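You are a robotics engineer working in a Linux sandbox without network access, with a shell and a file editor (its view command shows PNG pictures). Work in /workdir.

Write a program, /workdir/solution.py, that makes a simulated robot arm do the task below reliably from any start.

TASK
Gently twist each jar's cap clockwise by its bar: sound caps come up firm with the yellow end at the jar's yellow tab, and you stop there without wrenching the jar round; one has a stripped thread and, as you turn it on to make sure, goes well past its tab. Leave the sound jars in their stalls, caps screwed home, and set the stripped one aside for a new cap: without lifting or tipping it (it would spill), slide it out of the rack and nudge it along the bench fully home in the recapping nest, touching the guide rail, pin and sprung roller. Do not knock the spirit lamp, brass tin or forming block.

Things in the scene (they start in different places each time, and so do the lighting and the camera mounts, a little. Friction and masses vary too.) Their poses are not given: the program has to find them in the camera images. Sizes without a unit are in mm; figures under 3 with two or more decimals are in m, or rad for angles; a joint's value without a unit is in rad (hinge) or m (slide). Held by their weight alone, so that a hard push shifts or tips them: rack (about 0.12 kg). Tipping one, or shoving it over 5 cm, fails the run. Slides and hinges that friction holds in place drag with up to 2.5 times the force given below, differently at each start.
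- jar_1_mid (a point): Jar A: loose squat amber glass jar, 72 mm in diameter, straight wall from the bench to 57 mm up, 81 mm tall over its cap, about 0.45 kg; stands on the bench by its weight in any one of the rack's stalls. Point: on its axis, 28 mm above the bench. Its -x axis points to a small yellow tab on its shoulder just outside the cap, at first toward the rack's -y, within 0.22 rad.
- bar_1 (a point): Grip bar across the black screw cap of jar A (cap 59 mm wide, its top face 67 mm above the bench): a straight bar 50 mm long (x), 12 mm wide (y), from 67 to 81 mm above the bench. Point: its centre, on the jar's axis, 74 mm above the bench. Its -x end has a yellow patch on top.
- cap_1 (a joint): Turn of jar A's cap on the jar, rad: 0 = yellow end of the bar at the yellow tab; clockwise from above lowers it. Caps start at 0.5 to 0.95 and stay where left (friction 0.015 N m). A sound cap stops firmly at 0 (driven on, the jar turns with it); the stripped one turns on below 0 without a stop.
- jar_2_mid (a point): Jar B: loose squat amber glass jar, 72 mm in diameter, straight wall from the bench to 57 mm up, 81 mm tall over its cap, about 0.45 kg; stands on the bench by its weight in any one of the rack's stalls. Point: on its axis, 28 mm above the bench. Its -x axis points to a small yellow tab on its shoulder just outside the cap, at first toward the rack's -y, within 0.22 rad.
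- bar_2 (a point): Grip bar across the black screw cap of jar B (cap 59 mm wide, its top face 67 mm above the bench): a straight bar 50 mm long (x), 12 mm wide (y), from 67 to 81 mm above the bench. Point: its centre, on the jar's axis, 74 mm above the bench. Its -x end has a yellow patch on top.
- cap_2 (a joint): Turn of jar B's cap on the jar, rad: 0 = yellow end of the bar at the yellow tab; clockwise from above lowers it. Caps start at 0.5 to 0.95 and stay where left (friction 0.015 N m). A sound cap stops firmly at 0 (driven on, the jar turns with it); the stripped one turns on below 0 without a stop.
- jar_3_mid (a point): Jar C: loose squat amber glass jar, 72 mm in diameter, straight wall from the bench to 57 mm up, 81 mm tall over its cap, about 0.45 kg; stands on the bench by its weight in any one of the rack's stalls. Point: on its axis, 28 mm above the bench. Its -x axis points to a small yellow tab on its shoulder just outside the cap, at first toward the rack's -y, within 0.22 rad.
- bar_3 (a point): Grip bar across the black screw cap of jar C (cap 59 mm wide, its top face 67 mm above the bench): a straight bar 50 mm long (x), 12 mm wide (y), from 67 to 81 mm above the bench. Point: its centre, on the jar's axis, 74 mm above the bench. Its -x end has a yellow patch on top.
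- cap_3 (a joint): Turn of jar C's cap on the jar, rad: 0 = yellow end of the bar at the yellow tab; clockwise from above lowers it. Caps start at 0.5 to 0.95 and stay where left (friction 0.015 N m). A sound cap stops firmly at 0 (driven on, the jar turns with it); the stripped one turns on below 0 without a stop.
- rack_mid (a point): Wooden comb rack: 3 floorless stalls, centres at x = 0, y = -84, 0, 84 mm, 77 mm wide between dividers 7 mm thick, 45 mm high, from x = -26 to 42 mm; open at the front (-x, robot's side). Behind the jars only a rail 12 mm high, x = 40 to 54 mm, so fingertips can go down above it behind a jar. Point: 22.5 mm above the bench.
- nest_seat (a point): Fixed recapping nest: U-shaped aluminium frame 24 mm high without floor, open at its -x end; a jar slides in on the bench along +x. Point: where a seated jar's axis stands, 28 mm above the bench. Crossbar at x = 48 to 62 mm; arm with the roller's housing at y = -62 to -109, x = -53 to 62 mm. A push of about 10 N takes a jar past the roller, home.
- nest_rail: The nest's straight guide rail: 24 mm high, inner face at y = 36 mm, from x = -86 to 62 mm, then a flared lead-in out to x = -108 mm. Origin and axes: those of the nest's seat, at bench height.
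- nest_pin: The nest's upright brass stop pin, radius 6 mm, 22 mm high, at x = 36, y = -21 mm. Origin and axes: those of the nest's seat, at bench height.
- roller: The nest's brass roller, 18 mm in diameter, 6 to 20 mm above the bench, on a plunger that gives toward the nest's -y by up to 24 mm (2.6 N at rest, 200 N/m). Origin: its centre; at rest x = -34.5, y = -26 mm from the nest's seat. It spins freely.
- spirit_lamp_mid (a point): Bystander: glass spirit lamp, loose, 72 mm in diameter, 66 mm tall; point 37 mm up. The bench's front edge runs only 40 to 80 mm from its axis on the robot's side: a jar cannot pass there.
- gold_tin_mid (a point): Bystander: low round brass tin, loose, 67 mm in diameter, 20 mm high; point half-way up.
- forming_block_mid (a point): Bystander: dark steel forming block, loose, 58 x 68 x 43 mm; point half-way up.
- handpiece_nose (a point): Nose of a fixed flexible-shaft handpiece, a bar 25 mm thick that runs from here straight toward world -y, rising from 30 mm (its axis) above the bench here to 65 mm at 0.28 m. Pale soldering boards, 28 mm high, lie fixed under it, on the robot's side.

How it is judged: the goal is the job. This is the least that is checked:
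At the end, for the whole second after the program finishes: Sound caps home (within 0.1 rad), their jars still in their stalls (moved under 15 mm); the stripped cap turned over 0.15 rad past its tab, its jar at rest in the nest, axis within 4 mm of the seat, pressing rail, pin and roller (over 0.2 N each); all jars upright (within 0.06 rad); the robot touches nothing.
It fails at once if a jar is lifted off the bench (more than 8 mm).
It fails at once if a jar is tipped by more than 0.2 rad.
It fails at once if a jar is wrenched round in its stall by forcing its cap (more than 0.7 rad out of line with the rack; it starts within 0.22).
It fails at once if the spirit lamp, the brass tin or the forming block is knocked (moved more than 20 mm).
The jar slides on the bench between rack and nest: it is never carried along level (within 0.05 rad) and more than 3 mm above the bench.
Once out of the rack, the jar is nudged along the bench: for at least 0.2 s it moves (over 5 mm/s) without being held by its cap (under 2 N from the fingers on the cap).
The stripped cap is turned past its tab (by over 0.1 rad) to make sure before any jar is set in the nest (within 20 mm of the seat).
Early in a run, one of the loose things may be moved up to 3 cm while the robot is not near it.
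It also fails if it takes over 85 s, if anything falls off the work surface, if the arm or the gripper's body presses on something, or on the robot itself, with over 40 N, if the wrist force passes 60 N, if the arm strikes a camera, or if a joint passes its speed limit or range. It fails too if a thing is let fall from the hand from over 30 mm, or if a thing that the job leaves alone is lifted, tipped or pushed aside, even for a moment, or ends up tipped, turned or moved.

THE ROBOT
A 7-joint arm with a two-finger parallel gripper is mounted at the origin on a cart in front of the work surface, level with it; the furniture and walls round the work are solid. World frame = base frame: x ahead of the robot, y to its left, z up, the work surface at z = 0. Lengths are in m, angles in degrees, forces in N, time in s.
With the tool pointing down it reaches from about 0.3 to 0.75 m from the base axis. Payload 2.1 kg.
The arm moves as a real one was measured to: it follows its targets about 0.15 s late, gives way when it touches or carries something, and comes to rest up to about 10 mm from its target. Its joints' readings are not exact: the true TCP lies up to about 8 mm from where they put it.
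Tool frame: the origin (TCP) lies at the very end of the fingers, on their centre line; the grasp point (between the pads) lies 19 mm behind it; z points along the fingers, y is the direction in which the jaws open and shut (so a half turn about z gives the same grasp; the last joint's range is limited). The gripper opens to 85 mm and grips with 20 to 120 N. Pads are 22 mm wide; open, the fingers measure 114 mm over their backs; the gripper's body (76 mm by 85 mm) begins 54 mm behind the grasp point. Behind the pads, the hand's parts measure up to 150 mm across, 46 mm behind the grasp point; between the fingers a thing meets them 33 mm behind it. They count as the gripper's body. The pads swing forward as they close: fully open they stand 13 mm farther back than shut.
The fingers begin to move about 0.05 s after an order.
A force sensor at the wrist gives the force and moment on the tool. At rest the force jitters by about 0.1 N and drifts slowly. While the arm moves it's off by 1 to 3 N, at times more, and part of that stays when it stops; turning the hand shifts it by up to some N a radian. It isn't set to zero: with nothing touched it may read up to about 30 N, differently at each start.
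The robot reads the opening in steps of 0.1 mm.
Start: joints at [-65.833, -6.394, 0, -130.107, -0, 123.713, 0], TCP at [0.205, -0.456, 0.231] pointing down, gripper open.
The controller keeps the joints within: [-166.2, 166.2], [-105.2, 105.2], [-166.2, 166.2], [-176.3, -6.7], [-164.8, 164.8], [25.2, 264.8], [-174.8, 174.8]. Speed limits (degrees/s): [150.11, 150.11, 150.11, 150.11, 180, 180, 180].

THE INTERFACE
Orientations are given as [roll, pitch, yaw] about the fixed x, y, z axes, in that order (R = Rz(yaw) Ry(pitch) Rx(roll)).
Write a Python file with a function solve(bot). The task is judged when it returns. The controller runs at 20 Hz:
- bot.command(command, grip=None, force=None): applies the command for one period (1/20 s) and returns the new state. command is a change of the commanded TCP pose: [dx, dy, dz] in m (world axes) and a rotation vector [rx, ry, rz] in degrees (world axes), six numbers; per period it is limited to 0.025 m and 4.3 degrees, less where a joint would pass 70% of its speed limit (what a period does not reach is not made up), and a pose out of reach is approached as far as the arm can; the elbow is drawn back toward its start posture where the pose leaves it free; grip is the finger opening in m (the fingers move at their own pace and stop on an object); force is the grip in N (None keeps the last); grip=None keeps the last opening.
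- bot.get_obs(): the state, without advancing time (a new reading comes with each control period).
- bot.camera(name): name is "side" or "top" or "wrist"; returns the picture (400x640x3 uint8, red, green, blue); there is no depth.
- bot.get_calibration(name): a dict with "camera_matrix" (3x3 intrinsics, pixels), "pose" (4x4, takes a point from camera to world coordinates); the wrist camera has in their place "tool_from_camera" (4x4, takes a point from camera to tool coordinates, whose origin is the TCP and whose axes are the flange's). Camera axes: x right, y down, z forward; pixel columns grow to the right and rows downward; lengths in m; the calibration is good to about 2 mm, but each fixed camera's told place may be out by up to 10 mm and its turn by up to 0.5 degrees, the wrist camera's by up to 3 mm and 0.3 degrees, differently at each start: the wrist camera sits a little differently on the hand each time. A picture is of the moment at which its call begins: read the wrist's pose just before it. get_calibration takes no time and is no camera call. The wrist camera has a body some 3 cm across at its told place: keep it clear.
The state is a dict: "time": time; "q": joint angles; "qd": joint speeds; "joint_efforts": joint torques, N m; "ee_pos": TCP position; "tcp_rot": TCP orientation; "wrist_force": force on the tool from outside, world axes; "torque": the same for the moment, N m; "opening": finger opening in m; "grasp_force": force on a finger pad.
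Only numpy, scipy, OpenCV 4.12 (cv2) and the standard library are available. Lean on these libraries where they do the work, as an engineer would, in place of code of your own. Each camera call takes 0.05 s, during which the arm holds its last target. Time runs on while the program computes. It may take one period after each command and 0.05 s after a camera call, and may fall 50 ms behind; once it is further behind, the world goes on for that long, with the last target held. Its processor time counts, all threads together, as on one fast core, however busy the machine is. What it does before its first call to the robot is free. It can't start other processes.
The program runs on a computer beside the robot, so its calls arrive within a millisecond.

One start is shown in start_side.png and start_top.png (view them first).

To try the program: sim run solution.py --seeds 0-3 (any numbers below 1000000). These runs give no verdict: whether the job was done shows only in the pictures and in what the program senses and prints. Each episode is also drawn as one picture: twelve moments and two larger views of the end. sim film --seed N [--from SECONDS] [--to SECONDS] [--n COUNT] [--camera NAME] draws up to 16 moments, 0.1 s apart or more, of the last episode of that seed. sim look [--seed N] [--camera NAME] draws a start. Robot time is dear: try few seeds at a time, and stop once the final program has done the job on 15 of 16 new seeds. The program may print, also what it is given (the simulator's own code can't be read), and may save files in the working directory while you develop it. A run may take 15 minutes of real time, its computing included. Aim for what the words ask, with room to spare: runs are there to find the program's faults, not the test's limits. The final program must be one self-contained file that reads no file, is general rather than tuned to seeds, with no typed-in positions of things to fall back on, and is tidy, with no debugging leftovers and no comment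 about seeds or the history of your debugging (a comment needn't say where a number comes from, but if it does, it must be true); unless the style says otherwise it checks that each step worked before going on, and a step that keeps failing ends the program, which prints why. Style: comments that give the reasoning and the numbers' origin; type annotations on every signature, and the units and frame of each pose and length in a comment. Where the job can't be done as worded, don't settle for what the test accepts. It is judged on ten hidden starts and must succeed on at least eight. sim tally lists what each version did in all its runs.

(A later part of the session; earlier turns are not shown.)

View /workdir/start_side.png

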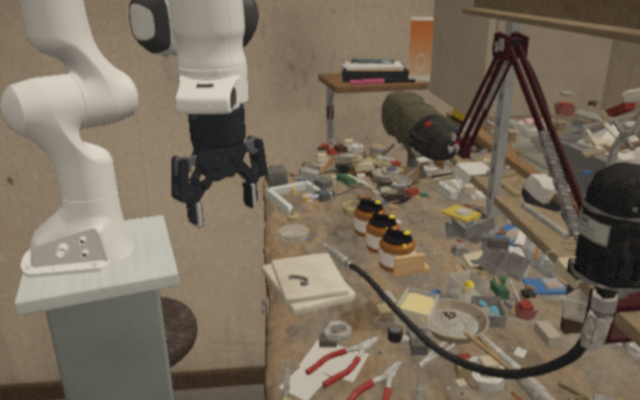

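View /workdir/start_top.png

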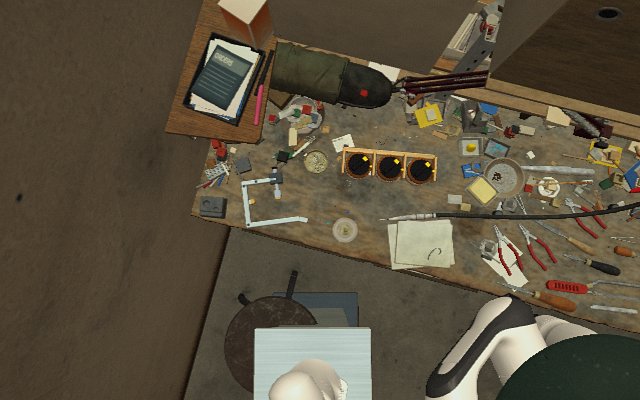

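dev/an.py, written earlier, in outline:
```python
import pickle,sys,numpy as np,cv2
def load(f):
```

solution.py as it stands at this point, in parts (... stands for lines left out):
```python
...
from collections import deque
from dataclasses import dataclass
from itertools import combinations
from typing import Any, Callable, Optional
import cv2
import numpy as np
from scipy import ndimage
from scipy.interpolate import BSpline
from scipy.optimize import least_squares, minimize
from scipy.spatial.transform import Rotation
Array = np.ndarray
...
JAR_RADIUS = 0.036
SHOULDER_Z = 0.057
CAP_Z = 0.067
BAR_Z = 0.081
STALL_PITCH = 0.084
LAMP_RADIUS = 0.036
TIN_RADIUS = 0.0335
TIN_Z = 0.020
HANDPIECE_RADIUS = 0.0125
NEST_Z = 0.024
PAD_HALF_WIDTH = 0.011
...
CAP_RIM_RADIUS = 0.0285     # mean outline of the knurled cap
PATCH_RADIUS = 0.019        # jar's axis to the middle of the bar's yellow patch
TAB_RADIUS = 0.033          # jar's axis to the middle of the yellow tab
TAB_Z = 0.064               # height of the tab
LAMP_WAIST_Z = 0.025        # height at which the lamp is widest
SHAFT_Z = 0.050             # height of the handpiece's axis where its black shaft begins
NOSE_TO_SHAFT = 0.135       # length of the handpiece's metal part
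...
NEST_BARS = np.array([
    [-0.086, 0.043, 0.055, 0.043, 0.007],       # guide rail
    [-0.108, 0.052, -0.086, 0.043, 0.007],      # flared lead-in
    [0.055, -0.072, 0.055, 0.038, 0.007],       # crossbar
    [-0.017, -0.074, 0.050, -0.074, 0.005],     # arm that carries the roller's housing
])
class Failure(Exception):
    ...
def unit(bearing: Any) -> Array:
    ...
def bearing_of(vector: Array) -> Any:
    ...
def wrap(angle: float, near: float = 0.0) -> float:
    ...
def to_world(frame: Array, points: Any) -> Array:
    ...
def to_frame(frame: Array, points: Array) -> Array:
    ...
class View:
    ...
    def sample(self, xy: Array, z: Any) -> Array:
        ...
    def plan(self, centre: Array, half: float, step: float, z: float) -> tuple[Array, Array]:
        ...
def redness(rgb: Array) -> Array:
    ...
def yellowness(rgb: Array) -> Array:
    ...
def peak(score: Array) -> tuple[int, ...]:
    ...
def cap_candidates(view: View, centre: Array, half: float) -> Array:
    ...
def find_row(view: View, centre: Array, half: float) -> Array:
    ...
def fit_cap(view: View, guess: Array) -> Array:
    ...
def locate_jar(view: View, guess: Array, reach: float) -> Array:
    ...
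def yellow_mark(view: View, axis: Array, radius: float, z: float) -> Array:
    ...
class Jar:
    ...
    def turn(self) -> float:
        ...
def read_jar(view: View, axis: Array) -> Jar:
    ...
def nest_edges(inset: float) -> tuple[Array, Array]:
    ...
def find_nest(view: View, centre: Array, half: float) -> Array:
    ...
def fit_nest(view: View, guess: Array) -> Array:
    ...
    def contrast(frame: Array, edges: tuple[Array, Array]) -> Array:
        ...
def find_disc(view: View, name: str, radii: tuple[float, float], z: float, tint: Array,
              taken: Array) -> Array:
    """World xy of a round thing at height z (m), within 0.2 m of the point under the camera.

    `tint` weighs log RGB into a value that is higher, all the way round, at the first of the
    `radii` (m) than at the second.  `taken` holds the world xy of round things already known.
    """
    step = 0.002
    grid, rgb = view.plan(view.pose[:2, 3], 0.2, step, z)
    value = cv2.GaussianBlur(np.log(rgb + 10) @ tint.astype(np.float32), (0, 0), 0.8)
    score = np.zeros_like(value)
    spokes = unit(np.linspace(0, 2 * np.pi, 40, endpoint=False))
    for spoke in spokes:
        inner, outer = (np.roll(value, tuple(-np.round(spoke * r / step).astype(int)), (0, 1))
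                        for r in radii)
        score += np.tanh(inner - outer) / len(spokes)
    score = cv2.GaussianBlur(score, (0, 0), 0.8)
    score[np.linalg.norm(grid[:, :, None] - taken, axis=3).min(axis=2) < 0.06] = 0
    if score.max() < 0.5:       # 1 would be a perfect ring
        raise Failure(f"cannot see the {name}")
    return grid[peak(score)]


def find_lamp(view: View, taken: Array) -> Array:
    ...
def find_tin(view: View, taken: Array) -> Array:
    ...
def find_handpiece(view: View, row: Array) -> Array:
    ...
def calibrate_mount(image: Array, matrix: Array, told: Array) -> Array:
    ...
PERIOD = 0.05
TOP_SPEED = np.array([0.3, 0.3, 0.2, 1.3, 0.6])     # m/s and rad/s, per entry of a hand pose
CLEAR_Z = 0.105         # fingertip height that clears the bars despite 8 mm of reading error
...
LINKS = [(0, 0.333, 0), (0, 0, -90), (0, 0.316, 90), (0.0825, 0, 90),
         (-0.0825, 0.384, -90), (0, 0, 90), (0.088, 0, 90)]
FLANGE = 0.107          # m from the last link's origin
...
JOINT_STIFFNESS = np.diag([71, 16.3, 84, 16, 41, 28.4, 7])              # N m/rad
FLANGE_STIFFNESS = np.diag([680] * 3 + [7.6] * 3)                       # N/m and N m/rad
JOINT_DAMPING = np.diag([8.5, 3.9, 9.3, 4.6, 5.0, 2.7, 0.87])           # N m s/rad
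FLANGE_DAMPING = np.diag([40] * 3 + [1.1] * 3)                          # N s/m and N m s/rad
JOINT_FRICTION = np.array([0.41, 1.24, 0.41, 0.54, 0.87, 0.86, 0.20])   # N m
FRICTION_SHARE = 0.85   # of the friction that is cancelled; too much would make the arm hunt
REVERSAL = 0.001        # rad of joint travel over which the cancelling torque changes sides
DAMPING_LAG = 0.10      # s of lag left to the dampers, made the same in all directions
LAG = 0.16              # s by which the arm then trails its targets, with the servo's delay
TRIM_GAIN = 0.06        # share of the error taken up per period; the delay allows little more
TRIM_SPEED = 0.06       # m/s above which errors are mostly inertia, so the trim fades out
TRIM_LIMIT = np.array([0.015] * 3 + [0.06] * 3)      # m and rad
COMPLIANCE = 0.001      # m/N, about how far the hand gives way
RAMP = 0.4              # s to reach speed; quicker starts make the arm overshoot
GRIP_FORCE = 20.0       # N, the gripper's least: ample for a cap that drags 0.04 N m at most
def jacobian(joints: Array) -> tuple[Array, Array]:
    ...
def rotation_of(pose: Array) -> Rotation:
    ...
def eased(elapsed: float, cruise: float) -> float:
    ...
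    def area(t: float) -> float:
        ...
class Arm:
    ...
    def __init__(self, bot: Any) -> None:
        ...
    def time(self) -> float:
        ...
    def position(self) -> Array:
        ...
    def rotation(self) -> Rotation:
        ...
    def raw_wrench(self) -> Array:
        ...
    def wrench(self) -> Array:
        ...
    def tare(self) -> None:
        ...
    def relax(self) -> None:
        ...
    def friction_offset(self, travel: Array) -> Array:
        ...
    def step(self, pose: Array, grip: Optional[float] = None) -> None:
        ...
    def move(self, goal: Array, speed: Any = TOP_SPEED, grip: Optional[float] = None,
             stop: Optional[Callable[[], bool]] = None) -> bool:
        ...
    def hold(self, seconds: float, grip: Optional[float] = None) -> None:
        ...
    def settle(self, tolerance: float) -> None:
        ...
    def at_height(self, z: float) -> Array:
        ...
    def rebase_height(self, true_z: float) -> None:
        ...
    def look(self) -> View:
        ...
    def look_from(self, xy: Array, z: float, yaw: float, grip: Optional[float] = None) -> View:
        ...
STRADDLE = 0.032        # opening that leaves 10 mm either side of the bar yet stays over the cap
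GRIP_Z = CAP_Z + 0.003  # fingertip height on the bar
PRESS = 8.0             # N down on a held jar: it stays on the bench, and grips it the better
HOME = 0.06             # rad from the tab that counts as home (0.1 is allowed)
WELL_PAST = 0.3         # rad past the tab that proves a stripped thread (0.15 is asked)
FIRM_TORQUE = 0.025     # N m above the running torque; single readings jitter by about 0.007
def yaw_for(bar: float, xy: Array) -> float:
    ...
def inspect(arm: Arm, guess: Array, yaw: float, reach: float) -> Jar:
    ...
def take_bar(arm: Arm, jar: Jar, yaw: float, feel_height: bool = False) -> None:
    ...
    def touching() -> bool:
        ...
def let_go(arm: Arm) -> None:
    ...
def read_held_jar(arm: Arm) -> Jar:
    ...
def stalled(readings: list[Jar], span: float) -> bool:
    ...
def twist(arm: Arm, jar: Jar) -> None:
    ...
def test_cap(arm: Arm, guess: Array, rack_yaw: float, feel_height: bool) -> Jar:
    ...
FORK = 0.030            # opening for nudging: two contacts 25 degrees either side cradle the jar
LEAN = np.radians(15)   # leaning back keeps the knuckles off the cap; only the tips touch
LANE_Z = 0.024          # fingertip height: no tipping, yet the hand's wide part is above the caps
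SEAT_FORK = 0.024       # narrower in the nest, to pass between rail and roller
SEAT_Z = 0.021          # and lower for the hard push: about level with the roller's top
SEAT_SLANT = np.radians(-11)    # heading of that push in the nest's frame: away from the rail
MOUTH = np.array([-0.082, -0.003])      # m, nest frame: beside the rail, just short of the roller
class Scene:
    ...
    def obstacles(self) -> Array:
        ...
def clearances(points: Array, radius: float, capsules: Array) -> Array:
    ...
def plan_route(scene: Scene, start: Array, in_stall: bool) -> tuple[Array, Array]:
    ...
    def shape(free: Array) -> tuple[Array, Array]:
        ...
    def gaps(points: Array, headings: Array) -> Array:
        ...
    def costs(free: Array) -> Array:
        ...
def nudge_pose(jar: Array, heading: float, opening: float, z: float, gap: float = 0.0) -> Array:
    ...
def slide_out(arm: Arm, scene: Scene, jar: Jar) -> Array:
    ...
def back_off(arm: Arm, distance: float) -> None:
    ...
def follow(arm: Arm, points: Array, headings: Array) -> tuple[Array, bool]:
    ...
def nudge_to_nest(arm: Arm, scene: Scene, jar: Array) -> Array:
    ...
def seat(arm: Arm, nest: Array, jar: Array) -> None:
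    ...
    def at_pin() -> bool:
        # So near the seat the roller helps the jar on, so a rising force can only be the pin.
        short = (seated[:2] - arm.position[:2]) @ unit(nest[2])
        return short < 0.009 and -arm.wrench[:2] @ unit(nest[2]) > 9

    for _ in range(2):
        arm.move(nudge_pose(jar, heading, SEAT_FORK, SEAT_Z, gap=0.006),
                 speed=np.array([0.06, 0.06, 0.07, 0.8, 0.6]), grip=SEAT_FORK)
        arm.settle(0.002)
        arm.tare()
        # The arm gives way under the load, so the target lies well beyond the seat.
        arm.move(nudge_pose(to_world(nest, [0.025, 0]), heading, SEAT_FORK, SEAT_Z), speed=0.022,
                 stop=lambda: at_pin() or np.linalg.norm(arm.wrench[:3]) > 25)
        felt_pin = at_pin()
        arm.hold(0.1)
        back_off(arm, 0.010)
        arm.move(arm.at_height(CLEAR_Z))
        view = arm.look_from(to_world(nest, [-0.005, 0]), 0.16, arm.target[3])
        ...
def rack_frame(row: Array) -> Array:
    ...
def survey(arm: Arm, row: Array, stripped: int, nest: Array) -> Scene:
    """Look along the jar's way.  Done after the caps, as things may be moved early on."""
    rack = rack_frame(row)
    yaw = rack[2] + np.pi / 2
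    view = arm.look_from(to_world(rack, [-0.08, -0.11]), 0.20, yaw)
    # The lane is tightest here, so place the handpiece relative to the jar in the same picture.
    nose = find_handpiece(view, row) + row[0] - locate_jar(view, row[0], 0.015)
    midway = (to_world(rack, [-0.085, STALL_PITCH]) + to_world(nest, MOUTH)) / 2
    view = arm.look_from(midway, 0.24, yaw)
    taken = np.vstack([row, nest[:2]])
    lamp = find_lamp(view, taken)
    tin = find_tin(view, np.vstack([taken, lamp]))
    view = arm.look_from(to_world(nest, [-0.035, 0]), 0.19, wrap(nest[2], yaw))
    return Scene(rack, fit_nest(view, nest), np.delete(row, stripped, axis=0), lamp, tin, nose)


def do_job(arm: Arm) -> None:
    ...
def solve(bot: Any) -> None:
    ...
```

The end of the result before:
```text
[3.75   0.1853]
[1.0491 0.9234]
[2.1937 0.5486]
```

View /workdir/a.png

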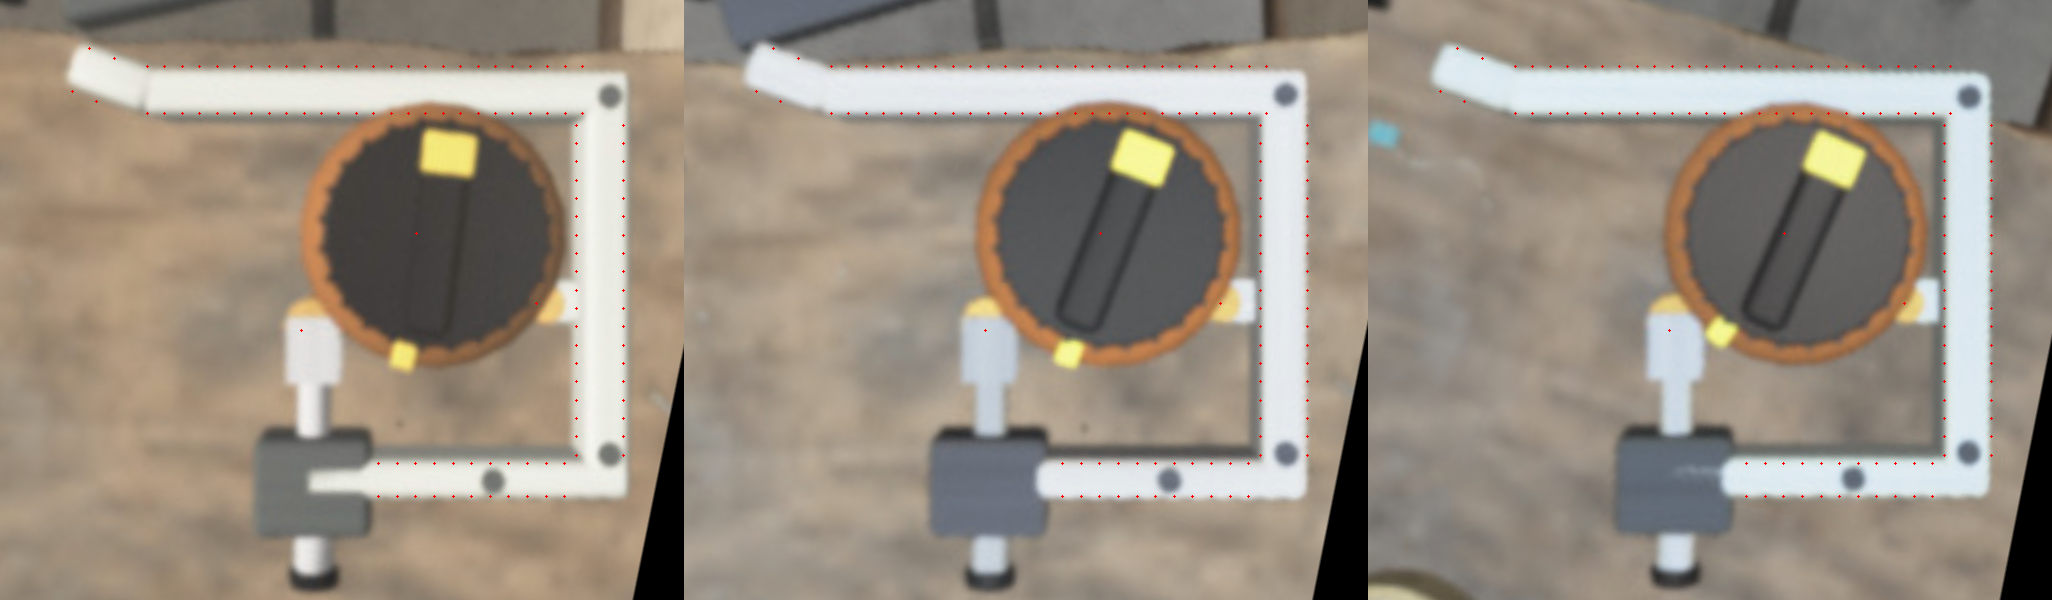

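```bash
cd /workdir; python3 - <<'E'
s=open('solution.py').read()
def rep(a,b):
    global s
    assert s.count(a)==1,a
    s=s.replace(a,b)
rep("        view = arm.look_from(to_world(nest, [-0.005, 0]), 0.16, arm.target[3])","        # Look from near above the crossbar: a lit side wall would make it seem wider.\n        view = arm.look_from(to_world(nest, [0.025, 0]), 0.17, arm.target[3])")
rep("to_world(nest, [-0.035, 0]), 0.19","to_world(nest, [-0.02, 0]), 0.20")
rep("short < 0.009","short < 0.004")
open('solution.py','w').write(s)
E
sed -n 335,960p solution.py; awk 'length>100' solution.py | wc -l
```

```text
# ================================= Arm ==================================
# A hand pose is [x, y, z, yaw, tilt]: the TCP (m, world), the bearing of the tool's x axis
# and the lean of the fingers from straight down toward the tool's -x, the camera's side (rad).

PERIOD = 0.05
TOP_SPEED = np.array([0.3, 0.3, 0.2, 1.3, 0.6])     # m/s and rad/s, per entry of a hand pose
CLEAR_Z = 0.105         # fingertip height that clears the bars despite 8 mm of reading error

# Modified Denavit-Hartenberg rows a (m), d (m), alpha of a Franka arm; they match the readings.
LINKS = [(0, 0.333, 0), (0, 0, -90), (0, 0.316, 90), (0.0825, 0, 90),
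         (-0.0825, 0.384, -90), (0, 0, 90), (0.088, 0, 90)]
FLANGE = 0.107          # m from the last link's origin
# Servo model, fitted to logged moves (0.6 mm rms): springs at joints and flange, dry friction.
JOINT_STIFFNESS = np.diag([71, 16.3, 84, 16, 41, 28.4, 7])              # N m/rad
FLANGE_STIFFNESS = np.diag([680] * 3 + [7.6] * 3)                       # N/m and N m/rad
JOINT_DAMPING = np.diag([8.5, 3.9, 9.3, 4.6, 5.0, 2.7, 0.87])           # N m s/rad
FLANGE_DAMPING = np.diag([40] * 3 + [1.1] * 3)                          # N s/m and N m s/rad
JOINT_FRICTION = np.array([0.41, 1.24, 0.41, 0.54, 0.87, 0.86, 0.20])   # N m
FRICTION_SHARE = 0.85   # of the friction that is cancelled; too much would make the arm hunt
REVERSAL = 0.001        # rad of joint travel over which the cancelling torque changes sides
DAMPING_LAG = 0.10      # s of lag left to the dampers, made the same in all directions
LAG = 0.16              # s by which the arm then trails its targets, with the servo's delay
TRIM_GAIN = 0.06        # share of the error taken up per period; the delay allows little more
TRIM_SPEED = 0.06       # m/s above which errors are mostly inertia, so the trim fades out
TRIM_LIMIT = np.array([0.015] * 3 + [0.06] * 3)      # m and rad
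COMPLIANCE = 0.001      # m/N, about how far the hand gives way
RAMP = 0.4              # s to reach speed; quicker starts make the arm overshoot
GRIP_FORCE = 20.0       # N, the gripper's least: ample for a cap that drags 0.04 N m at most


def jacobian(joints: Array) -> tuple[Array, Array]:
    """Jacobian (6x7, world axes) of the flange, and its world position (m); joints in rad."""
    rotation, origin, axes, origins = np.eye(3), np.zeros(3), [], []
    turns = Rotation.from_euler("XZ", np.column_stack([np.radians(np.array(LINKS)[:, 2]), joints]))
    for (a, d, _), turn in zip(LINKS, turns.as_matrix()):
        origin = origin + a * rotation[:, 0]
        rotation = rotation @ turn
        origin = origin + d * rotation[:, 2]
        axes.append(rotation[:, 2])
        origins.append(origin)
    flange = origin + FLANGE * rotation[:, 2]
    return np.hstack([np.cross(axes, flange - np.array(origins)), axes]).T, flange


def rotation_of(pose: Array) -> Rotation:
    """Tool-to-world rotation of a hand pose."""
    return Rotation.from_euler("xyz", [np.pi, pose[4], pose[3]])


def eased(elapsed: float, cruise: float) -> float:
    """Share done, after `elapsed` s, of a ramped move that would take `cruise` s at full speed."""
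    def area(t: float) -> float:
        return 0.0 if t < 0 else t * t / (2 * RAMP) if t < RAMP else t - RAMP / 2
    return (area(elapsed) - area(elapsed - cruise)) / cruise


class Arm:
    """Pose control.  Joint friction alone would leave the hand 5 mm off, so it is cancelled by
    feed-forward, and a slow integral trim takes up what is left."""

    def __init__(self, bot: Any) -> None:
        self.bot = bot
        self.obs = bot.get_obs()
        self.z_error = 0.0              # m by which the reported TCP height is too high
        self.target = np.append(self.position, [np.radians(self.obs["tcp_rot"][2]), 0.0])
        self.sent = self.position, self.rotation
        self.trim = np.zeros(6)         # added to the target: m and rotation vector, world
        self.press: Optional[float] = None      # N to bear down with, in place of holding height
        self.sliding = np.zeros(7)      # each joint's last direction of travel, -1 to 1
        self.history = deque([(self.time, self.target)], maxlen=12)
        self.wrenches = deque([self.raw_wrench], maxlen=3)
        self.zero, self.free_trim = self.raw_wrench, self.trim
        calibration = bot.get_calibration("wrist")
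        self.matrix = np.array(calibration["camera_matrix"])
        self.mount = np.array(calibration["tool_from_camera"])

    @property
    def time(self) -> float:
        return self.obs["time"]

    @property
    def position(self) -> Array:
        """Measured TCP, m, world."""
        return np.asarray(self.obs["ee_pos"]) - [0, 0, self.z_error]

    @property
    def rotation(self) -> Rotation:
        """Measured tool-to-world rotation."""
        return Rotation.from_euler("xyz", self.obs["tcp_rot"], degrees=True)

    @property
    def raw_wrench(self) -> Array:
        return np.concatenate([self.obs["wrist_force"], self.obs["torque"]])

    @property
    def wrench(self) -> Array:
        """Force (N) and moment (N m) on the tool since the last tare; smoothed, world axes."""
        return np.mean(self.wrenches, axis=0) - self.zero

    def tare(self) -> None:
        """Note the sensor's reading, and the trim, of the hand touching nothing."""
        self.zero, self.free_trim = np.mean(self.wrenches, axis=0), self.trim

    def relax(self) -> None:
        """Stop leaning on things: aim where the hand is, without the trim built up under load."""
        self.press, self.trim = None, self.free_trim
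        self.target = np.append(self.position, self.target[3:])
        self.history = deque([(self.time, self.target)], maxlen=12)

    def friction_offset(self, travel: Array) -> Array:
        """Offset of the target that outweighs joint friction for a wanted `travel` of the TCP.

        Both are a shift (m) and a rotation vector (rad) in world axes.
        """
        at_flange, flange = jacobian(np.radians(self.obs["q"]))
        at_tcp = at_flange.copy()
        at_tcp[:3] += np.cross(at_flange[3:].T, self.position - flange).T
        turns = np.linalg.pinv(at_tcp) @ travel
        self.sliding = np.clip(self.sliding + turns / REVERSAL, -1, 1)
        stiffness = JOINT_STIFFNESS + at_flange.T @ FLANGE_STIFFNESS @ at_flange
        damping = JOINT_DAMPING + at_flange.T @ FLANGE_DAMPING @ at_flange
        drag = FRICTION_SHARE * JOINT_FRICTION * self.sliding + damping @ turns / PERIOD
        return at_tcp @ np.linalg.solve(stiffness, drag) - DAMPING_LAG * travel / PERIOD

    def step(self, pose: Array, grip: Optional[float] = None) -> None:
        """Aim at a hand pose for one period.  `grip` is the finger opening, m."""
        times, poses = zip(*self.history)
        due = np.array([np.interp(self.time - LAG, times, entry) for entry in np.transpose(poses)])
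        error = np.append(due[:3] - self.position,
                          (rotation_of(due) * self.rotation.inv()).as_rotvec())
        if self.press is not None:
            # Never over 1 mm above the target, lest a drifting sensor make the hand lift its load.
            error[2] = min(COMPLIANCE * (self.wrench[2] - self.press), error[2] + 0.001)
        speed = np.linalg.norm((self.target - due) * [1, 1, 1, 0.03, 0.2]) / LAG     # m/s
        trim = np.clip(self.trim + TRIM_GAIN * error / (1 + (speed / TRIM_SPEED) ** 2),
                       -TRIM_LIMIT, TRIM_LIMIT)
        travel = np.append(pose[:3] - self.target[:3],
                           (rotation_of(pose) * rotation_of(self.target).inv()).as_rotvec())
        offset = trim + self.friction_offset(travel + trim - self.trim)
        self.trim = trim

        # Orders are increments, kept inside the controller's limits so that none is lost.
        shift = pose[:3] + offset[:3] + [0, 0, self.z_error] - self.sent[0]
        turn = (Rotation.from_rotvec(offset[3:]) * rotation_of(pose)
                * self.sent[1].inv()).as_rotvec(degrees=True)
        shift *= 0.024 / max(np.linalg.norm(shift), 0.024)
        turn *= 4.2 / max(np.linalg.norm(turn), 4.2)
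        self.obs = self.bot.command(np.append(shift, turn), grip=grip, force=GRIP_FORCE)
        self.sent = self.sent[0] + shift, Rotation.from_rotvec(turn, degrees=True) * self.sent[1]
        self.target = pose.copy()
        self.history.append((self.time, self.target))
        self.wrenches.append(self.raw_wrench)

    def move(self, goal: Array, speed: Any = TOP_SPEED, grip: Optional[float] = None,
             stop: Optional[Callable[[], bool]] = None) -> bool:
        """Go straight to a hand pose; False if `stop` ended the move early."""
        start = self.target
        cruise = max(np.max(np.abs(goal - start) / speed), 0.1)
        for tick in range(1, int(np.ceil((cruise + RAMP) / PERIOD)) + 1):
            self.step(start + (goal - start) * eased(tick * PERIOD, cruise), grip)
            if stop is not None and stop():
                return False
        return True

    def hold(self, seconds: float, grip: Optional[float] = None) -> None:
        for _ in range(round(seconds / PERIOD)):
            self.step(self.target, grip)

    def settle(self, tolerance: float) -> None:
        """Wait, for a second at most, until the TCP is within `tolerance` (m) of its target."""
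        self.hold(0.15)
        for _ in range(17):
            if np.linalg.norm(self.position - self.target[:3]) < tolerance:
                break
            self.step(self.target)

    def at_height(self, z: float) -> Array:
        """The present target with the fingertips at height z (m)."""
        return np.concatenate([self.target[:2], [z], self.target[3:]])

    def rebase_height(self, true_z: float) -> None:
        """Learn that the TCP is now at height true_z (m), without moving the arm."""
        excess = self.position[2] - true_z
        self.z_error += excess
        self.target = self.at_height(self.target[2] - excess)
        self.history = deque([(self.time, self.target)], maxlen=12)

    def look(self) -> View:
        """A wrist picture, placed by the hand pose read just before it."""
        self.obs = self.bot.get_obs()
        tool = np.eye(4)
        tool[:3, :3], tool[:3, 3] = self.rotation.as_matrix(), self.position
        return View(self.bot.camera("wrist"), self.matrix, tool @ self.mount)

    def look_from(self, xy: Array, z: float, yaw: float, grip: Optional[float] = None) -> View:
        """A picture with the camera over xy (m, world), fingertips at z, tool at yaw (rad)."""
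        tcp = xy - rotation_of(np.array([0, 0, 0, yaw, 0])).apply(self.mount[:3, 3])[:2]
        self.move(np.array([*tcp, z, yaw, 0]), grip=grip)
        self.hold(0.25)
        return self.look()


# ================================= Caps =================================

STRADDLE = 0.032        # opening that leaves 10 mm either side of the bar yet stays over the cap
GRIP_Z = CAP_Z + 0.003  # fingertip height on the bar
PRESS = 8.0             # N down on a held jar: it stays on the bench, and grips it the better
HOME = 0.06             # rad from the tab that counts as home (0.1 is allowed)
WELL_PAST = 0.3         # rad past the tab that proves a stripped thread (0.15 is asked)
FIRM_TORQUE = 0.025     # N m above the running torque; single readings jitter by about 0.007


def yaw_for(bar: float, xy: Array) -> float:
    """Tool yaw (rad) that puts the camera over the yellow end of a bar at bearing `bar`.

    The last joint stands at about (bearing of xy - yaw) and ends at -174.8 degrees.  Where that
    cuts the yaw short, the closing pads turn the cap the last few degrees, clockwise.
    """
    return min(wrap(bar + np.pi, np.pi / 2), bearing_of(xy) + np.radians(167))


def inspect(arm: Arm, guess: Array, yaw: float, reach: float) -> Jar:
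    """Measure the jar near guess (world xy) from close by, with the fingers out of the way."""
    for _ in range(2):
        view = arm.look_from(guess - 0.03 * unit(yaw), CLEAR_Z, yaw, STRADDLE)
        seen = locate_jar(view, guess, reach)
        if np.linalg.norm(seen - guess) < 0.015:
            break
        guess = seen        # it has been moved: look again from the proper place
    return read_jar(view, seen)


def take_bar(arm: Arm, jar: Jar, yaw: float, feel_height: bool = False) -> None:
    """Grip a jar's bar with the tool at `yaw` (rad); optionally learn the TCP's true height."""
    arm.move(np.array([*jar.axis, BAR_Z + 0.014, yaw, 0]), grip=STRADDLE)
    arm.settle(0.0015)
    arm.tare()

    def touching() -> bool:
        return arm.wrench[2] > 2.5

    if feel_height:
        # The reported height may be 8 mm out and the bar is only 14 mm tall: feel for the cap.
        if arm.move(arm.at_height(CAP_Z - 0.014), speed=0.018, stop=touching):
            raise Failure("the fingertips found no cap")
        if abs(arm.position[2] - CAP_Z) > 0.011:
            raise Failure("the fingertips met something other than the cap")
        arm.rebase_height(CAP_Z)
        arm.move(arm.at_height(GRIP_Z))
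    elif not arm.move(arm.at_height(GRIP_Z), speed=0.06, stop=lambda: arm.wrench[2] > 6):
        raise Failure("the fingers landed on something beside the bar")
    arm.settle(0.001)
    arm.tare()
    for _ in range(20):
        before = arm.obs["opening"]
        arm.step(arm.target, grip=0.0)
        if before < 0.016 and before - arm.obs["opening"] < 0.0002:
            break
    if not 0.008 < arm.obs["opening"] < 0.016:
        raise Failure("the fingers did not close on the 12 mm bar")


def let_go(arm: Arm) -> None:
    """Open the fingers and rise clear of the jars."""
    arm.relax()
    arm.hold(0.25, grip=STRADDLE)
    if arm.obs["opening"] < 0.018:
        raise Failure("the fingers did not open")
    arm.move(arm.at_height(CLEAR_Z))


def read_held_jar(arm: Arm) -> Jar:
    """Measure the jar in the hand: the bar lies along the tool's x axis, yellow end at -x."""
    view = arm.look()
    bar = bearing_of(-arm.rotation.as_matrix()[:2, 0])
    axis = yellow_mark(view, arm.position[:2], PATCH_RADIUS, BAR_Z) - PATCH_RADIUS * unit(bar)
    return Jar(axis, bar, bearing_of(yellow_mark(view, axis, TAB_RADIUS, TAB_Z) - axis))


def stalled(readings: list[Jar], span: float) -> bool:
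    """Whether the jar, rather than the cap on it, made most of the last `span` rad of the twist."""
    now = readings[-1]
    earlier = [jar for jar in readings if wrap(jar.bar - now.bar) >= span]
    return bool(earlier) and earlier[-1].turn - now.turn < span / 3


def twist(arm: Arm, jar: Jar) -> None:
    """Turn the held cap clockwise until it comes up firm at the tab or is well past it."""
    arm.press = PRESS
    arm.hold(0.2)
    pose = arm.target.copy()
    pose[3] = min(pose[3], wrap(jar.tab + np.pi, pose[3]) + 0.12)
    arm.move(pose, speed=0.7)

    # Creep through the tab, so that the arm's lag carries a sound jar round by little.
    began = last_time = arm.time
    readings, running = [read_held_jar(arm)], [arm.wrench[5]]
    while readings[-1].turn > -WELL_PAST:
< truncated lines 299-326 >
....05 - WELL_PAST:
            print(f"cap turned from {found.turn:.2f} to {jar.turn:.2f} rad; its jar shifted "
                  f"{1000 * np.linalg.norm(jar.axis - found.axis):.1f} mm and turned "
                  f"{abs(wrap(jar.tab - found.tab)):.2f} rad")
            return jar
        feel_height = False
    raise Failure(f"a cap stays {jar.turn:.2f} rad from its tab")


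# ================================ Route =================================

FORK = 0.030            # opening for nudging: two contacts 25 degrees either side cradle the jar
LEAN = np.radians(15)   # leaning back keeps the knuckles off the cap; only the tips touch
LANE_Z = 0.024          # fingertip height: no tipping, yet the hand's wide part is above the caps
SEAT_FORK = 0.024       # narrower in the nest, to pass between rail and roller
SEAT_Z = 0.021          # and lower for the hard push: about level with the roller's top
SEAT_SLANT = np.radians(-11)    # heading of that push in the nest's frame: away from the rail
MOUTH = np.array([-0.082, -0.003])      # m, nest frame: beside the rail, just short of the roller


@dataclass
class Scene:
    """What the nudged jar has to pass."""
    rack: Array     # frame [x, y, yaw], world
    nest: Array     # frame [x, y, yaw], world
    sound: Array    # world xy of the two sound jars
    lamp: Array     # world xy
    tin: Array      # world xy
    nose: Array     # world xy of the handpiece's nose

    def obstacles(self) -> Array:
        """Capsules: x0, y0, x1, y1 (world), radius and the berth to give them (all m)."""
        rows = [[*xy, *xy, JAR_RADIUS, 0.005] for xy in self.sound]
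        rows += [[*self.lamp, *self.lamp, LAMP_RADIUS, 0.008],
                 [*self.tin, *self.tin, TIN_RADIUS, 0.008],
                 [*self.nose, *(self.nose - [0, 0.28]), HANDPIECE_RADIUS, 0.003]]
        for y in STALL_PITCH * np.array([-1.5, -0.5, 0.5, 1.5]):        # dividers
            rows.append([*to_world(self.rack, [[-0.024, y], [0.042, y]]).ravel(), 0.0035, 0.005])
        for *ends, radius in [*NEST_BARS[:2],
                              [-0.0345, -0.026, -0.0345, -0.062, 0.009],    # roller and plunger
                              [-0.0345, -0.080, -0.0345, -0.100, 0.026]]:   # their housing
            rows.append([*to_world(self.nest, np.reshape(ends, (2, 2))).ravel(), radius, 0.003])
        return np.array(rows)


def clearances(points: Array, radius: float, capsules: Array) -> Array:
    """Gaps (m) between discs at `points` (world xy) and each capsule: points x capsules."""
    along = capsules[:, 2:4] - capsules[:, :2]
    offset = points[:, None] - capsules[:, :2]
    share = np.clip((offset * along).sum(axis=2) / ((along ** 2).sum(axis=1) + 1e-12), 0, 1)
    return np.linalg.norm(offset - share[..., None] * along, axis=2) - capsules[:, 4] - radius


def plan_route(scene: Scene, start: Array, in_stall: bool) -> tuple[Array, Array]:
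    """Smooth way from start (world xy) to the nest's mouth: jar positions (m) and headings (rad).

    For a jar still in its stall the route begins wherever straight out of it suits best.
    """
    capsules = scene.obstacles()
    out, goal = -unit(scene.rack[2]), to_world(scene.nest, MOUTH)
    count = 8
    knots = np.concatenate([[0] * 3, np.linspace(0, 1, count - 2), [1] * 3])
    spline, ticks = BSpline(knots, np.eye(count), 3), np.linspace(0, 1, 70)
    basis, slope = spline(ticks), spline(ticks, 1)

    def shape(free: Array) -> tuple[Array, Array]:
        control = np.vstack([start + out * free[0] * in_stall, free[1:].reshape(-1, 2), goal])
        return basis @ control, np.unwrap(bearing_of(slope @ control))

    def gaps(points: Array, headings: Array) -> Array:
        # Three discs abreast, 54 mm behind the jar's axis, stand for the fingers up to cap height.
        behind, side = points - 0.054 * unit(headings), 0.020 * unit(headings + np.pi / 2)
        fingers = np.min([clearances(behind + k * side, 0.015, capsules) for k in (-1, 0, 1)], axis=0)
        return np.vstack([clearances(points, JAR_RADIUS, capsules), fingers])

    def costs(free: Array) -> Array:
        points, headings = shape(free)
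        steps = np.linalg.norm(np.diff(points, axis=0), axis=1) + 1e-6
        nearness = np.logaddexp(0, 1 - gaps(points, headings) / capsules[:, 5])
        return np.concatenate([1.5 * np.linalg.norm(nearness, axis=1),
                               np.diff(headings) / np.sqrt(steps),      # bending
                               30 * steps,                              # short, evenly spaced
                               [3 * wrap(headings[-1] - scene.nest[2]), 100 * (free[0] - 0.075)]])

    # First guess: keep to the rack's side of the lamp, as no jar can pass on the other.
    corners = [start + out * 0.075 * in_stall, goal]
    past_lamp = scene.lamp - out * (LAMP_RADIUS + JAR_RADIUS + 0.015)
    if (past_lamp - corners[0]) @ unit(bearing_of(goal - corners[0])) > 0.06:
        corners.insert(1, past_lamp)
    run = np.cumsum([0, *np.linalg.norm(np.diff(corners, axis=0), axis=1)])
    spots = np.convolve(knots[1:-1], np.ones(3) / 3, "valid")[1:-1] * run[-1]
    guess = np.column_stack([np.interp(spots, run, axis) for axis in np.transpose(corners)])
    points, headings = shape(least_squares(costs, np.append(0.075, guess), x_scale=0.01,
                                           ftol=1e-3, max_nfev=40).x)
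    tightest = gaps(points, headings).min()
    if tightest < -0.004:       # more than the pictures can be wrong by
        raise Failure(f"no way to the nest: the lane is {-1000 * tightest:.0f} mm too narrow")
    return points, headings


# =============================== Nudging ================================

def nudge_pose(jar: Array, heading: float, opening: float, z: float, gap: float = 0.0) -> Array:
    """Hand pose with the fingertips `gap` (m) behind a jar (world xy) to be pushed at `heading`.

    The tool's x axis points backward, which puts the camera over the jar.
    """
    reach = np.sqrt(JAR_RADIUS ** 2 - (opening / 2) ** 2) + PAD_HALF_WIDTH * np.cos(LEAN) + gap
    return np.array([*(jar - reach * unit(heading)), z, wrap(heading + np.pi, -np.pi / 2), LEAN])


def slide_out(arm: Arm, scene: Scene, jar: Jar) -> Array:
    """Draw the stripped jar out of its stall by the bar; returns its world xy in the lane."""
    jar = inspect(arm, jar.axis, yaw_for(jar.bar, jar.axis), 0.02)
    lane = plan_route(scene, jar.axis, in_stall=True)[0][0]
    take_bar(arm, jar, yaw_for(jar.bar, jar.axis))

    # Turn the cap on, to half a turn past the tab.  That lays the bar square to the pull, brings
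    # the hand round for nudging, and leaves the cap past its tab even if the jar rolls a little.
    arm.press = PRESS
    arm.hold(0.3)
    square = scene.rack[2] - np.pi / 2
    arm.move(np.array([*arm.target[:3], square, 0]))

    # With 1 mm of play round the bar the fingers cannot lift the jar, yet keep it from tipping.
    arm.relax()
    arm.hold(0.2)
    arm.hold(0.3, grip=arm.obs["opening"] + 0.001)
    arm.tare()
    if not arm.move(np.array([*lane, GRIP_Z + 0.001, square, 0]), speed=0.05,
                    stop=lambda: np.linalg.norm(arm.wrench[:2]) > 9):
        raise Failure("the jar sticks on its way out of the rack")
    arm.hold(0.3)
    let_go(arm)
    return lane


def back_off(arm: Arm, distance: float) -> None:
    """Draw the nudging fingers straight back by `distance` (m), so as not to drag the jar up."""
    arm.relax()
    arm.move(arm.target + np.append(distance * unit(arm.target[3]), [0, 0, 0]), speed=0.05)


def follow(arm: Arm, points: Array, headings: Array) -> tuple[Array, bool]:
    """Nudge the jar along a route; returns where it was last seen (world xy) and if it arrived."""
    poses = np.array([nudge_pose(points[0], headings[0], FORK, LANE_Z, gap=0.008)]
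                     + [nudge_pose(xy, heading, FORK, LANE_Z) for xy, heading in zip(points, headings)])
    moves = np.diff(poses, axis=0)
    times = np.cumsum([0, *np.maximum(np.linalg.norm(moves[:, :2], axis=1) / 0.05,
                                      np.abs(moves[:, 3]) / 0.5)])      # 50 mm/s, 0.5 rad/s
    cradle = np.linalg.norm(points[0] - poses[1, :2])
    began = last_look = arm.time
    jar, share = points[0], 0.0
    while share < 1 - 1e-9:
        share = eased(arm.time + PERIOD - began, times[-1])
        arm.step(np.array([np.interp(share * times[-1], times, entry) for entry in poses.T]))
        if np.linalg.norm(arm.wrench[:2]) > 15:
            back_off(arm, 0.005)
            raise Failure("the jar is blocked on its way to the nest")
        if arm.time - last_look > 0.5:
            view, last_look = arm.look(), arm.time
            expected = arm.position[:2] + cradle * unit(bearing_of(-arm.rotation.as_matrix()[:2, 0]))
            jar = locate_jar(view, expected, 0.03)
            if np.linalg.norm(jar - expected) > 0.010:      # it is rolling off one finger
                return jar, False
    arm.hold(0.3)
    jar = locate_jar(arm.look(), points[-1], 0.03)
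    return jar, np.linalg.norm(jar - points[-1]) < 0.010


def nudge_to_nest(arm: Arm, scene: Scene, jar: Array) -> Array:
    """Nudge the jar from the lane (world xy) into the nest's mouth; returns its world xy."""
    for _ in range(3):
        heading = plan_route(scene, jar, in_stall=False)[1][0]
        arm.move(nudge_pose(jar, heading, FORK, CLEAR_Z, gap=0.008), grip=FORK)
        arm.hold(0.2)
        jar = locate_jar(arm.look(), jar, 0.03)
        points, headings = plan_route(scene, jar, in_stall=False)
        arm.move(nudge_pose(jar, headings[0], FORK, BAR_Z + 0.010, gap=0.008))
        arm.settle(0.002)
        arm.tare()
        if not arm.move(arm.at_height(LANE_Z), speed=0.07, stop=lambda: arm.wrench[2] > 5):
            raise Failure("no room for the fingers behind the jar")
        arm.settle(0.002)
        arm.tare()
        jar, arrived = follow(arm, points, headings)
        back_off(arm, 0.008)
        if arrived:
            return jar
        arm.move(arm.at_height(CLEAR_Z))
    raise Failure("the jar keeps slipping off the fingers")


def seat(arm: Arm, nest: Array, jar: Array) -> None:
    """Push the jar (world xy) past the roller until the pin stops it, and look that it stayed.

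    The jar wants to roll along the rail, and the pads' friction against that wedges it onto the
    rail all the harder.  Slanting the push away from the rail keeps this from locking up.
    """
    heading = nest[2] + SEAT_SLANT
    seated = nudge_pose(nest[:2], heading, SEAT_FORK, SEAT_Z)

    def at_pin() -> bool:
        # So near the seat the roller helps the jar on, so a rising force can only be the pin.
        short = (seated[:2] - arm.position[:2]) @ unit(nest[2])
        return short < 0.004 and -arm.wrench[:2] @ unit(nest[2]) > 9

    for _ in range(2):
        arm.move(nudge_pose(jar, heading, SEAT_FORK, SEAT_Z, gap=0.006),
                 speed=np.array([0.06, 0.06, 0.07, 0.8, 0.6]), grip=SEAT_FORK)
        arm.settle(0.002)
        arm.tare()
        # The arm gives way under the load, so the target lies well beyond the seat.
        arm.move(nudge_pose(to_world(nest, [0.025, 0]), heading, SEAT_FORK, SEAT_Z), speed=0.022,
                 stop=lambda: at_pin() or np.linalg.norm(arm.wrench[:3]) > 25)
        felt_pin = at_pin()
        arm.hold(0.1)
        back_off(arm, 0.010)
        arm.move(arm.at_height(CLEAR_Z))
        # Look from near above the crossbar: a lit side wall would make it seem wider.
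        view = arm.look_from(to_world(nest, [0.025, 0]), 0.17, arm.target[3])
        nest_seen = fit_nest(view, nest)
        jar = locate_jar(view, nest[:2], 0.09)
        along, across = to_frame(nest_seen, jar)
        # The pin rules out overshoot, so only a jar short of the seat is held to a tight limit.
        if felt_pin and -0.002 < along < 0.005 and abs(across) < 0.003:
            print(f"jar felt the pin; seen {1000 * along:.1f} mm along and "
                  f"{1000 * across:.1f} mm across from the seat")
            return
        arm.move(nudge_pose(jar, heading, SEAT_FORK, CLEAR_Z, gap=0.006))
        arm.settle(0.002)
    raise Failure("the jar does not go home in the nest")


# =============================== The job ================================

def rack_frame(row: Array) -> Array:
    """Rack frame [x, y, yaw] (world) from its three jars' world xy, in order of rising y."""
    return np.append(row.mean(axis=0), bearing_of(row[2] - row[0]) - np.pi / 2)


def survey(arm: Arm, row: Array, stripped: int, nest: Array) -> Scene:
    """Look along the jar's way.  Done after the caps, as things may be moved early on."""
    rack = rack_frame(row)
    yaw = rack[2] + np.pi / 2
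    view = arm.look_from(to_world(rack, [-0.08, -0.11]), 0.20, yaw)
    # The lane is tightest here, so place the handpiece relative to the jar in the same picture.
    nose = find_handpiece(view, row) + row[0] - locate_jar(view, row[0], 0.015)
    midway = (to_world(rack, [-0.085, STALL_PITCH]) + to_world(nest, MOUTH)) / 2
    view = arm.look_from(midway, 0.24, yaw)
    taken = np.vstack([row, nest[:2]])
    lamp = find_lamp(view, taken)
    tin = find_tin(view, np.vstack([taken, lamp]))
    view = arm.look_from(to_world(nest, [-0.02, 0]), 0.20, wrap(nest[2], yaw))
    return Scene(rack, fit_nest(view, nest), np.delete(row, stripped, axis=0), lamp, tin, nose)


def do_job(arm: Arm) -> None:
    # The top camera, good to some 20 mm, only tells the wrist camera where to look.
    calibration = arm.bot.get_calibration("top")
    top = View(arm.bot.camera("top"), np.array(calibration["camera_matrix"]),
               np.array(calibration["pose"]))
    rack = rack_frame(find_row(top, top.pose[:2, 3], 0.4))
    nest = find_nest(top, top.pose[:2, 3], 0.45)

    # Over the lane the shut fingertips show against bare bench, with the jars beside them.
    view = arm.look_from(to_world(rack, [-0.09, -0.05]), 0.24, rack[2] + np.pi / 2, grip=0.0)
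    arm.mount = calibrate_mount(view.image, arm.matrix, arm.mount)
    row = find_row(arm.look(), rack[:2], 0.15)

    jars = [test_cap(arm, xy, rack[2], feel_height=index == 0) for index, xy in enumerate(row)]
    stripped = [index for index, jar in enumerate(jars) if jar.turn < -HOME]
    if len(stripped) != 1:
        raise Failure(f"{len(stripped)} caps went past their tabs instead of one")

    scene = survey(arm, np.array([jar.axis for jar in jars]), stripped[0], nest)
    jar = slide_out(arm, scene, jars[stripped[0]])
    jar = nudge_to_nest(arm, scene, jar)
    seat(arm, scene.nest, jar)


def solve(bot: Any) -> None:
    arm = Arm(bot)
    try:
        do_job(arm)
        print(f"done after {arm.time:.1f} s")
    except Failure as failure:
        print(f"stopped after {arm.time:.1f} s: {failure}")
        arm.relax()
        arm.hold(0.4, grip=max(arm.obs["opening"], STRADDLE) if arm.target[2] > SHOULDER_Z else None)
        arm.move(arm.at_height(max(arm.target[2], CLEAR_Z)))
4
```

```bash
cd /workdir; python3 - <<'E'
s=open('solution.py').read()
def rep(a,b):
    global s
    assert s.count(a)==1,a
    s=s.replace(a,b)
rep('''    view = arm.look_from(midway, 0.24, yaw)
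''','''    # The camera sees further ahead than behind: stand back, high enough for 3 cm displacements.
    view = arm.look_from(midway - 0.04 * unit(yaw), 0.27, yaw)
''')
rep("within 0.2 m of the point under","within 0.22 m of the point under"); rep("view.plan(view.pose[:2, 3], 0.2, step, z)","view.plan(view.pose[:2, 3], 0.22, step, z)")
rep("the fingers cannot lift the jar, yet keep it from tipping","the fingers do not lift the jar, yet keep it from tipping")
rep("# N down on a held jar: it stays on the bench, and grips it the better","# N down on a held jar, so that the bench holds it while the cap turns")
rep("PERIOD = 0.05\n","PERIOD = 0.05           # s\n")
rep("np.array([0.015] * 3 + [0.06] * 3)      #","np.array([0.015] * 3 + [0.06] * 3)     #")
rep("(0.6 mm rms)","(to under 1 mm rms)")
rep("# Servo model, fitted to logged moves (to under 1 mm rms): springs at joints and flange, dry friction.","# Servo model fitted to logged moves (under 1 mm rms): joint and flange springs, dry friction.")
rep('''    def time(self) -> float:
''','''    def time(self) -> float:
        """Time of the latest reading, s."""
''')
rep('''    def raw_wrench(self) -> Array:
''','''    def raw_wrench(self) -> Array:
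        """The sensor's force (N) and moment (N m), world axes."""
''')
rep('''grip: Optional[float] = None) -> None:
        for _ in range(round''','''grip: Optional[float] = None) -> None:
        """Keep the present target.  `grip` is the finger opening, m."""
        for _ in range(round''')
rep('"""Go straight to a hand pose; False if `stop` ended the move early."""','"""Go straight to a hand pose at `speed` (m/s, rad/s); False if `stop` cut it short."""')
rep('''        fingers = np.min([clearances(behind + k * side, 0.015, capsules) for k in (-1, 0, 1)], axis=0)
        return np.vstack([clearances(points, JAR_RADIUS, capsules), fingers])''','''        fingers = [clearances(behind + k * side, 0.015, capsules) for k in (-1, 0, 1)]
        return np.vstack([clearances(points, JAR_RADIUS, capsules), np.min(fingers, axis=0)])''')
rep('''    poses = np.array([nudge_pose(points[0], headings[0], FORK, LANE_Z, gap=0.008)]
                     + [nudge_pose(xy, heading, FORK, LANE_Z) for xy, heading in zip(points, headings)])
''','''    poses = np.array([nudge_pose(points[0], headings[0], FORK, LANE_Z, gap=0.008),
                      *(nudge_pose(xy, way, FORK, LANE_Z) for xy, way in zip(points, headings))])
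''')
rep("expected = arm.position[:2] + cradle * unit(bearing_of(-arm.rotation.as_matrix()[:2, 0]))","expected = arm.position[:2] - cradle * unit(arm.yaw)")
rep("    bar = bearing_of(-arm.rotation.as_matrix()[:2, 0])\n","    bar = wrap(arm.yaw + np.pi)\n")
rep('''    @property
    def raw_wrench''','''    @property
    def yaw(self) -> float:
        """Measured world bearing of the tool's x axis, rad."""
        return np.radians(self.obs["tcp_rot"][2])

    @property
    def raw_wrench''')
rep('[np.radians(self.obs["tcp_rot"][2]), 0.0]','[self.yaw, 0.0]')
rep('''        arm.relax()
        arm.hold(0.4, grip=max(arm.obs["opening"], STRADDLE) if arm.target[2] > SHOULDER_Z else None)
''','''        # Leave things as they are: let go of any bar, then rise clear.
        arm.relax()
        arm.hold(0.4, grip=STRADDLE if arm.target[2] > SHOULDER_Z else None)
''')
rep("def do_job(arm: Arm) -> None:\n",'def do_job(arm: Arm) -> None:\n    """Test all three caps, then take the stripped jar to the nest; raises Failure."""\n')
rep("def solve(bot: Any) -> None:\n",'def solve(bot: Any) -> None:\n    """Do the job, or stop safely and print why not."""\n')
rep("    The jar wants to roll along the rail,","    `nest` is the nest's frame [x, y, yaw] (m, rad; world).\n    The jar wants to roll along the rail,")
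rep('''Done after the caps, as things may be moved early on."""''','''Done after the caps, as things may be moved early on.

    `row` holds the jars' world xy (m) and `nest` the nest's rough frame [x, y, yaw] (world).
    """''')
rep("# opening that leaves 10 mm","# m, opening with 10 mm"); rep("either side of the bar yet stays over the cap","either side of the bar, still over the cap")
rep("# fingertip height on the bar","# m, fingertip height on the bar")
rep("# opening for nudging: two contacts 25 degrees either side cradle the jar","# m, opening for nudging: contacts 25 degrees either side cradle the jar")
rep("# fingertip height: no tipping, yet the hand's wide part is above the caps","# m, fingertip height: no tipping, and the wide knuckles clear the caps")
rep("# narrower in the nest,","# m, narrower in the nest,"); rep("# and lower for the hard push","# m, and lower for the hard push")
rep("# fingertip height that clears the bars despite 8 mm of reading error","# m, fingertip height that clears the bars despite 8 mm of reading error")
rep('''                               [3 * wrap(headings[-1] - scene.nest[2]), 100 * (free[0] - 0.075)]])''','''                               [3 * wrap(headings[-1] - scene.nest[2]),     # arrive lined up
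                                100 * (free[0] - 0.075)]])              # out by about a jar''')
open('solution.py','w').write(s)
E
awk 'length>100 {print FILENAME": "FNR}' solution.py; python3 -m pyflakes solution.py 2>&1 | head
cat > dev/st.py <<'E'
import sys,glob; sys.path.insert(0,'dev'); sys.path.insert(0,'.')
from an import *
from solution import *
rng=np.random.default_rng(0); res=[]
for f in sorted(glob.glob('data/r_*')):
    L=load(f); s=[c for c in L['calls'] if c[0]=='survey' and not isinstance(c[4],str)]
    if not s: continue
    row=np.array([c[4]['axis'] for c in L['calls'] if c[0]=='inspect'][1:6:2])
    for t in range(15):
        sc=Scene(**s[0][4]); k=t%3; sc.sound=np.delete(row,k,0); d=unit(rng.uniform(0,6.28))*.03
        if t<12: sc.lamp=sc.lamp+d
        else: sc.tin=sc.tin+d
        try:
            p,h=plan_route(sc,row[k],True); p,h=plan_route(sc,p[0],False); g=clearances(p,.036,sc.obstacles()).min(0); ds=np.linalg.norm(np.diff(p,axis=0),axis=1)
            st=nudge_pose(p[-1],sc.nest[2]+SEAT_SLANT,.024,0,.008)[:2]; sd=unit(sc.nest[2]+SEAT_SLANT+np.pi/2)*.014
            res.append((g[:2].min()*1e3,g[2]*1e3,1e3/np.abs(np.diff(h)/ds).max(),np.degrees(h[0]),np.degrees(h[-1]-sc.nest[2]),1e3*min(np.linalg.norm(st+q*sd-sc.lamp)-.052 for q in (-1,0,1))))
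        except Failure as e: print(f,k,d,e,np.linalg.norm(row-sc.lamp,axis=1).min())
res=np.array(res); np.set_printoptions(precision=1); print(len(res),'jar lamp Rmin h0 hend stance\n',np.percentile(res,[0,2,10,50,90,100],axis=0))
E
OMP_NUM_THREADS=1 python3 dev/st.py
```

```text
data/r_92246219.pkl 1 [-0.0257 -0.0154] no way to the nest: the lane is 4 mm too narrow 0.20304804036974647
134 jar lamp Rmin h0 hend stance
 [[  2.5  -2.2  30.7  78.3  -0.8 -13.5]
 [  3.9   2.3  50.9  81.8   0.1  -0.3]
 [  5.3   7.   82.5  86.3   4.2  14.2]
 [ 13.9  19.4 170.6  88.7  22.4  43.6]
 [ 46.7  39.  317.4  95.9  44.7  71.4]
 [ 52.3  54.7 466.4 126.7  60.   92.3]]
```

```bash
cd /workdir; cat > dev/st2.py <<'E'
import sys; sys.path.insert(0,'dev'); sys.path.insert(0,'.')
from an import *
import solution as S
from solution import *
L=load('data/r_92246219.pkl'); s=[c for c in L['calls'] if c[0]=='survey'][0][4]; row=np.array([c[4]['axis'] for c in L['calls'] if c[0]=='inspect'][1:6:2])
ls=S.least_squares
def spy(f,x,**k):
    r=ls(f,x,**k); print(r.nfev,r.status,r.cost,(f(x)**2).sum()/2,'\n',x,'\n',r.x); return r
S.least_squares=spy
sc=Scene(**s); sc.sound=np.delete(row,1,0); sc.lamp=sc.lamp+[-.0257,-.0154]; print(sc,row)
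p,h=plan_route(sc,row[1],True); plan_route(sc,p[0],False)
E
python3 dev/st2.py
```

```text
Scene(rack=array([ 0.5952, -0.2188, -0.1011]), nest=array([0.4616, 0.1179, 1.724 ]), sound=array([[ 0.5858, -0.3022],
       [ 0.6028, -0.1346]]), lamp=array([ 0.4003, -0.1487]), tin=array([ 0.612 , -0.0293]), nose=array([ 0.4564, -0.2038])) [[ 0.5858 -0.3022]
 [ 0.597  -0.2196]
 [ 0.6028 -0.1346]]
17 2 19.330642179961718 54.366810457192024 
 [ 0.075   0.5129 -0.1975  0.494  -0.1684  0.4849 -0.1185  0.4823 -0.0666  0.4797 -0.0146  0.4779  0.02  ] 
 [ 0.0762  0.5055 -0.1902  0.5064 -0.1729  0.493  -0.1157  0.4922 -0.0735  0.4877  0.0079  0.4834  0.0184]
Traceback (most recent call last):
  File "/workdir/dev/st2.py", line 11, in <module>
    p,h=plan_route(sc,row[1],True); plan_route(sc,p[0],False)
        ~~~~~~~~~~^^^^^^^^^^^^^^^^
  File "/workdir/solution.py", line 765, in plan_route
    raise Failure(f"no way to the nest: the lane is {-1000 * tightest:.0f} mm too narrow")
solution.Failure: no way to the nest: the lane is 4 mm too narrow
```

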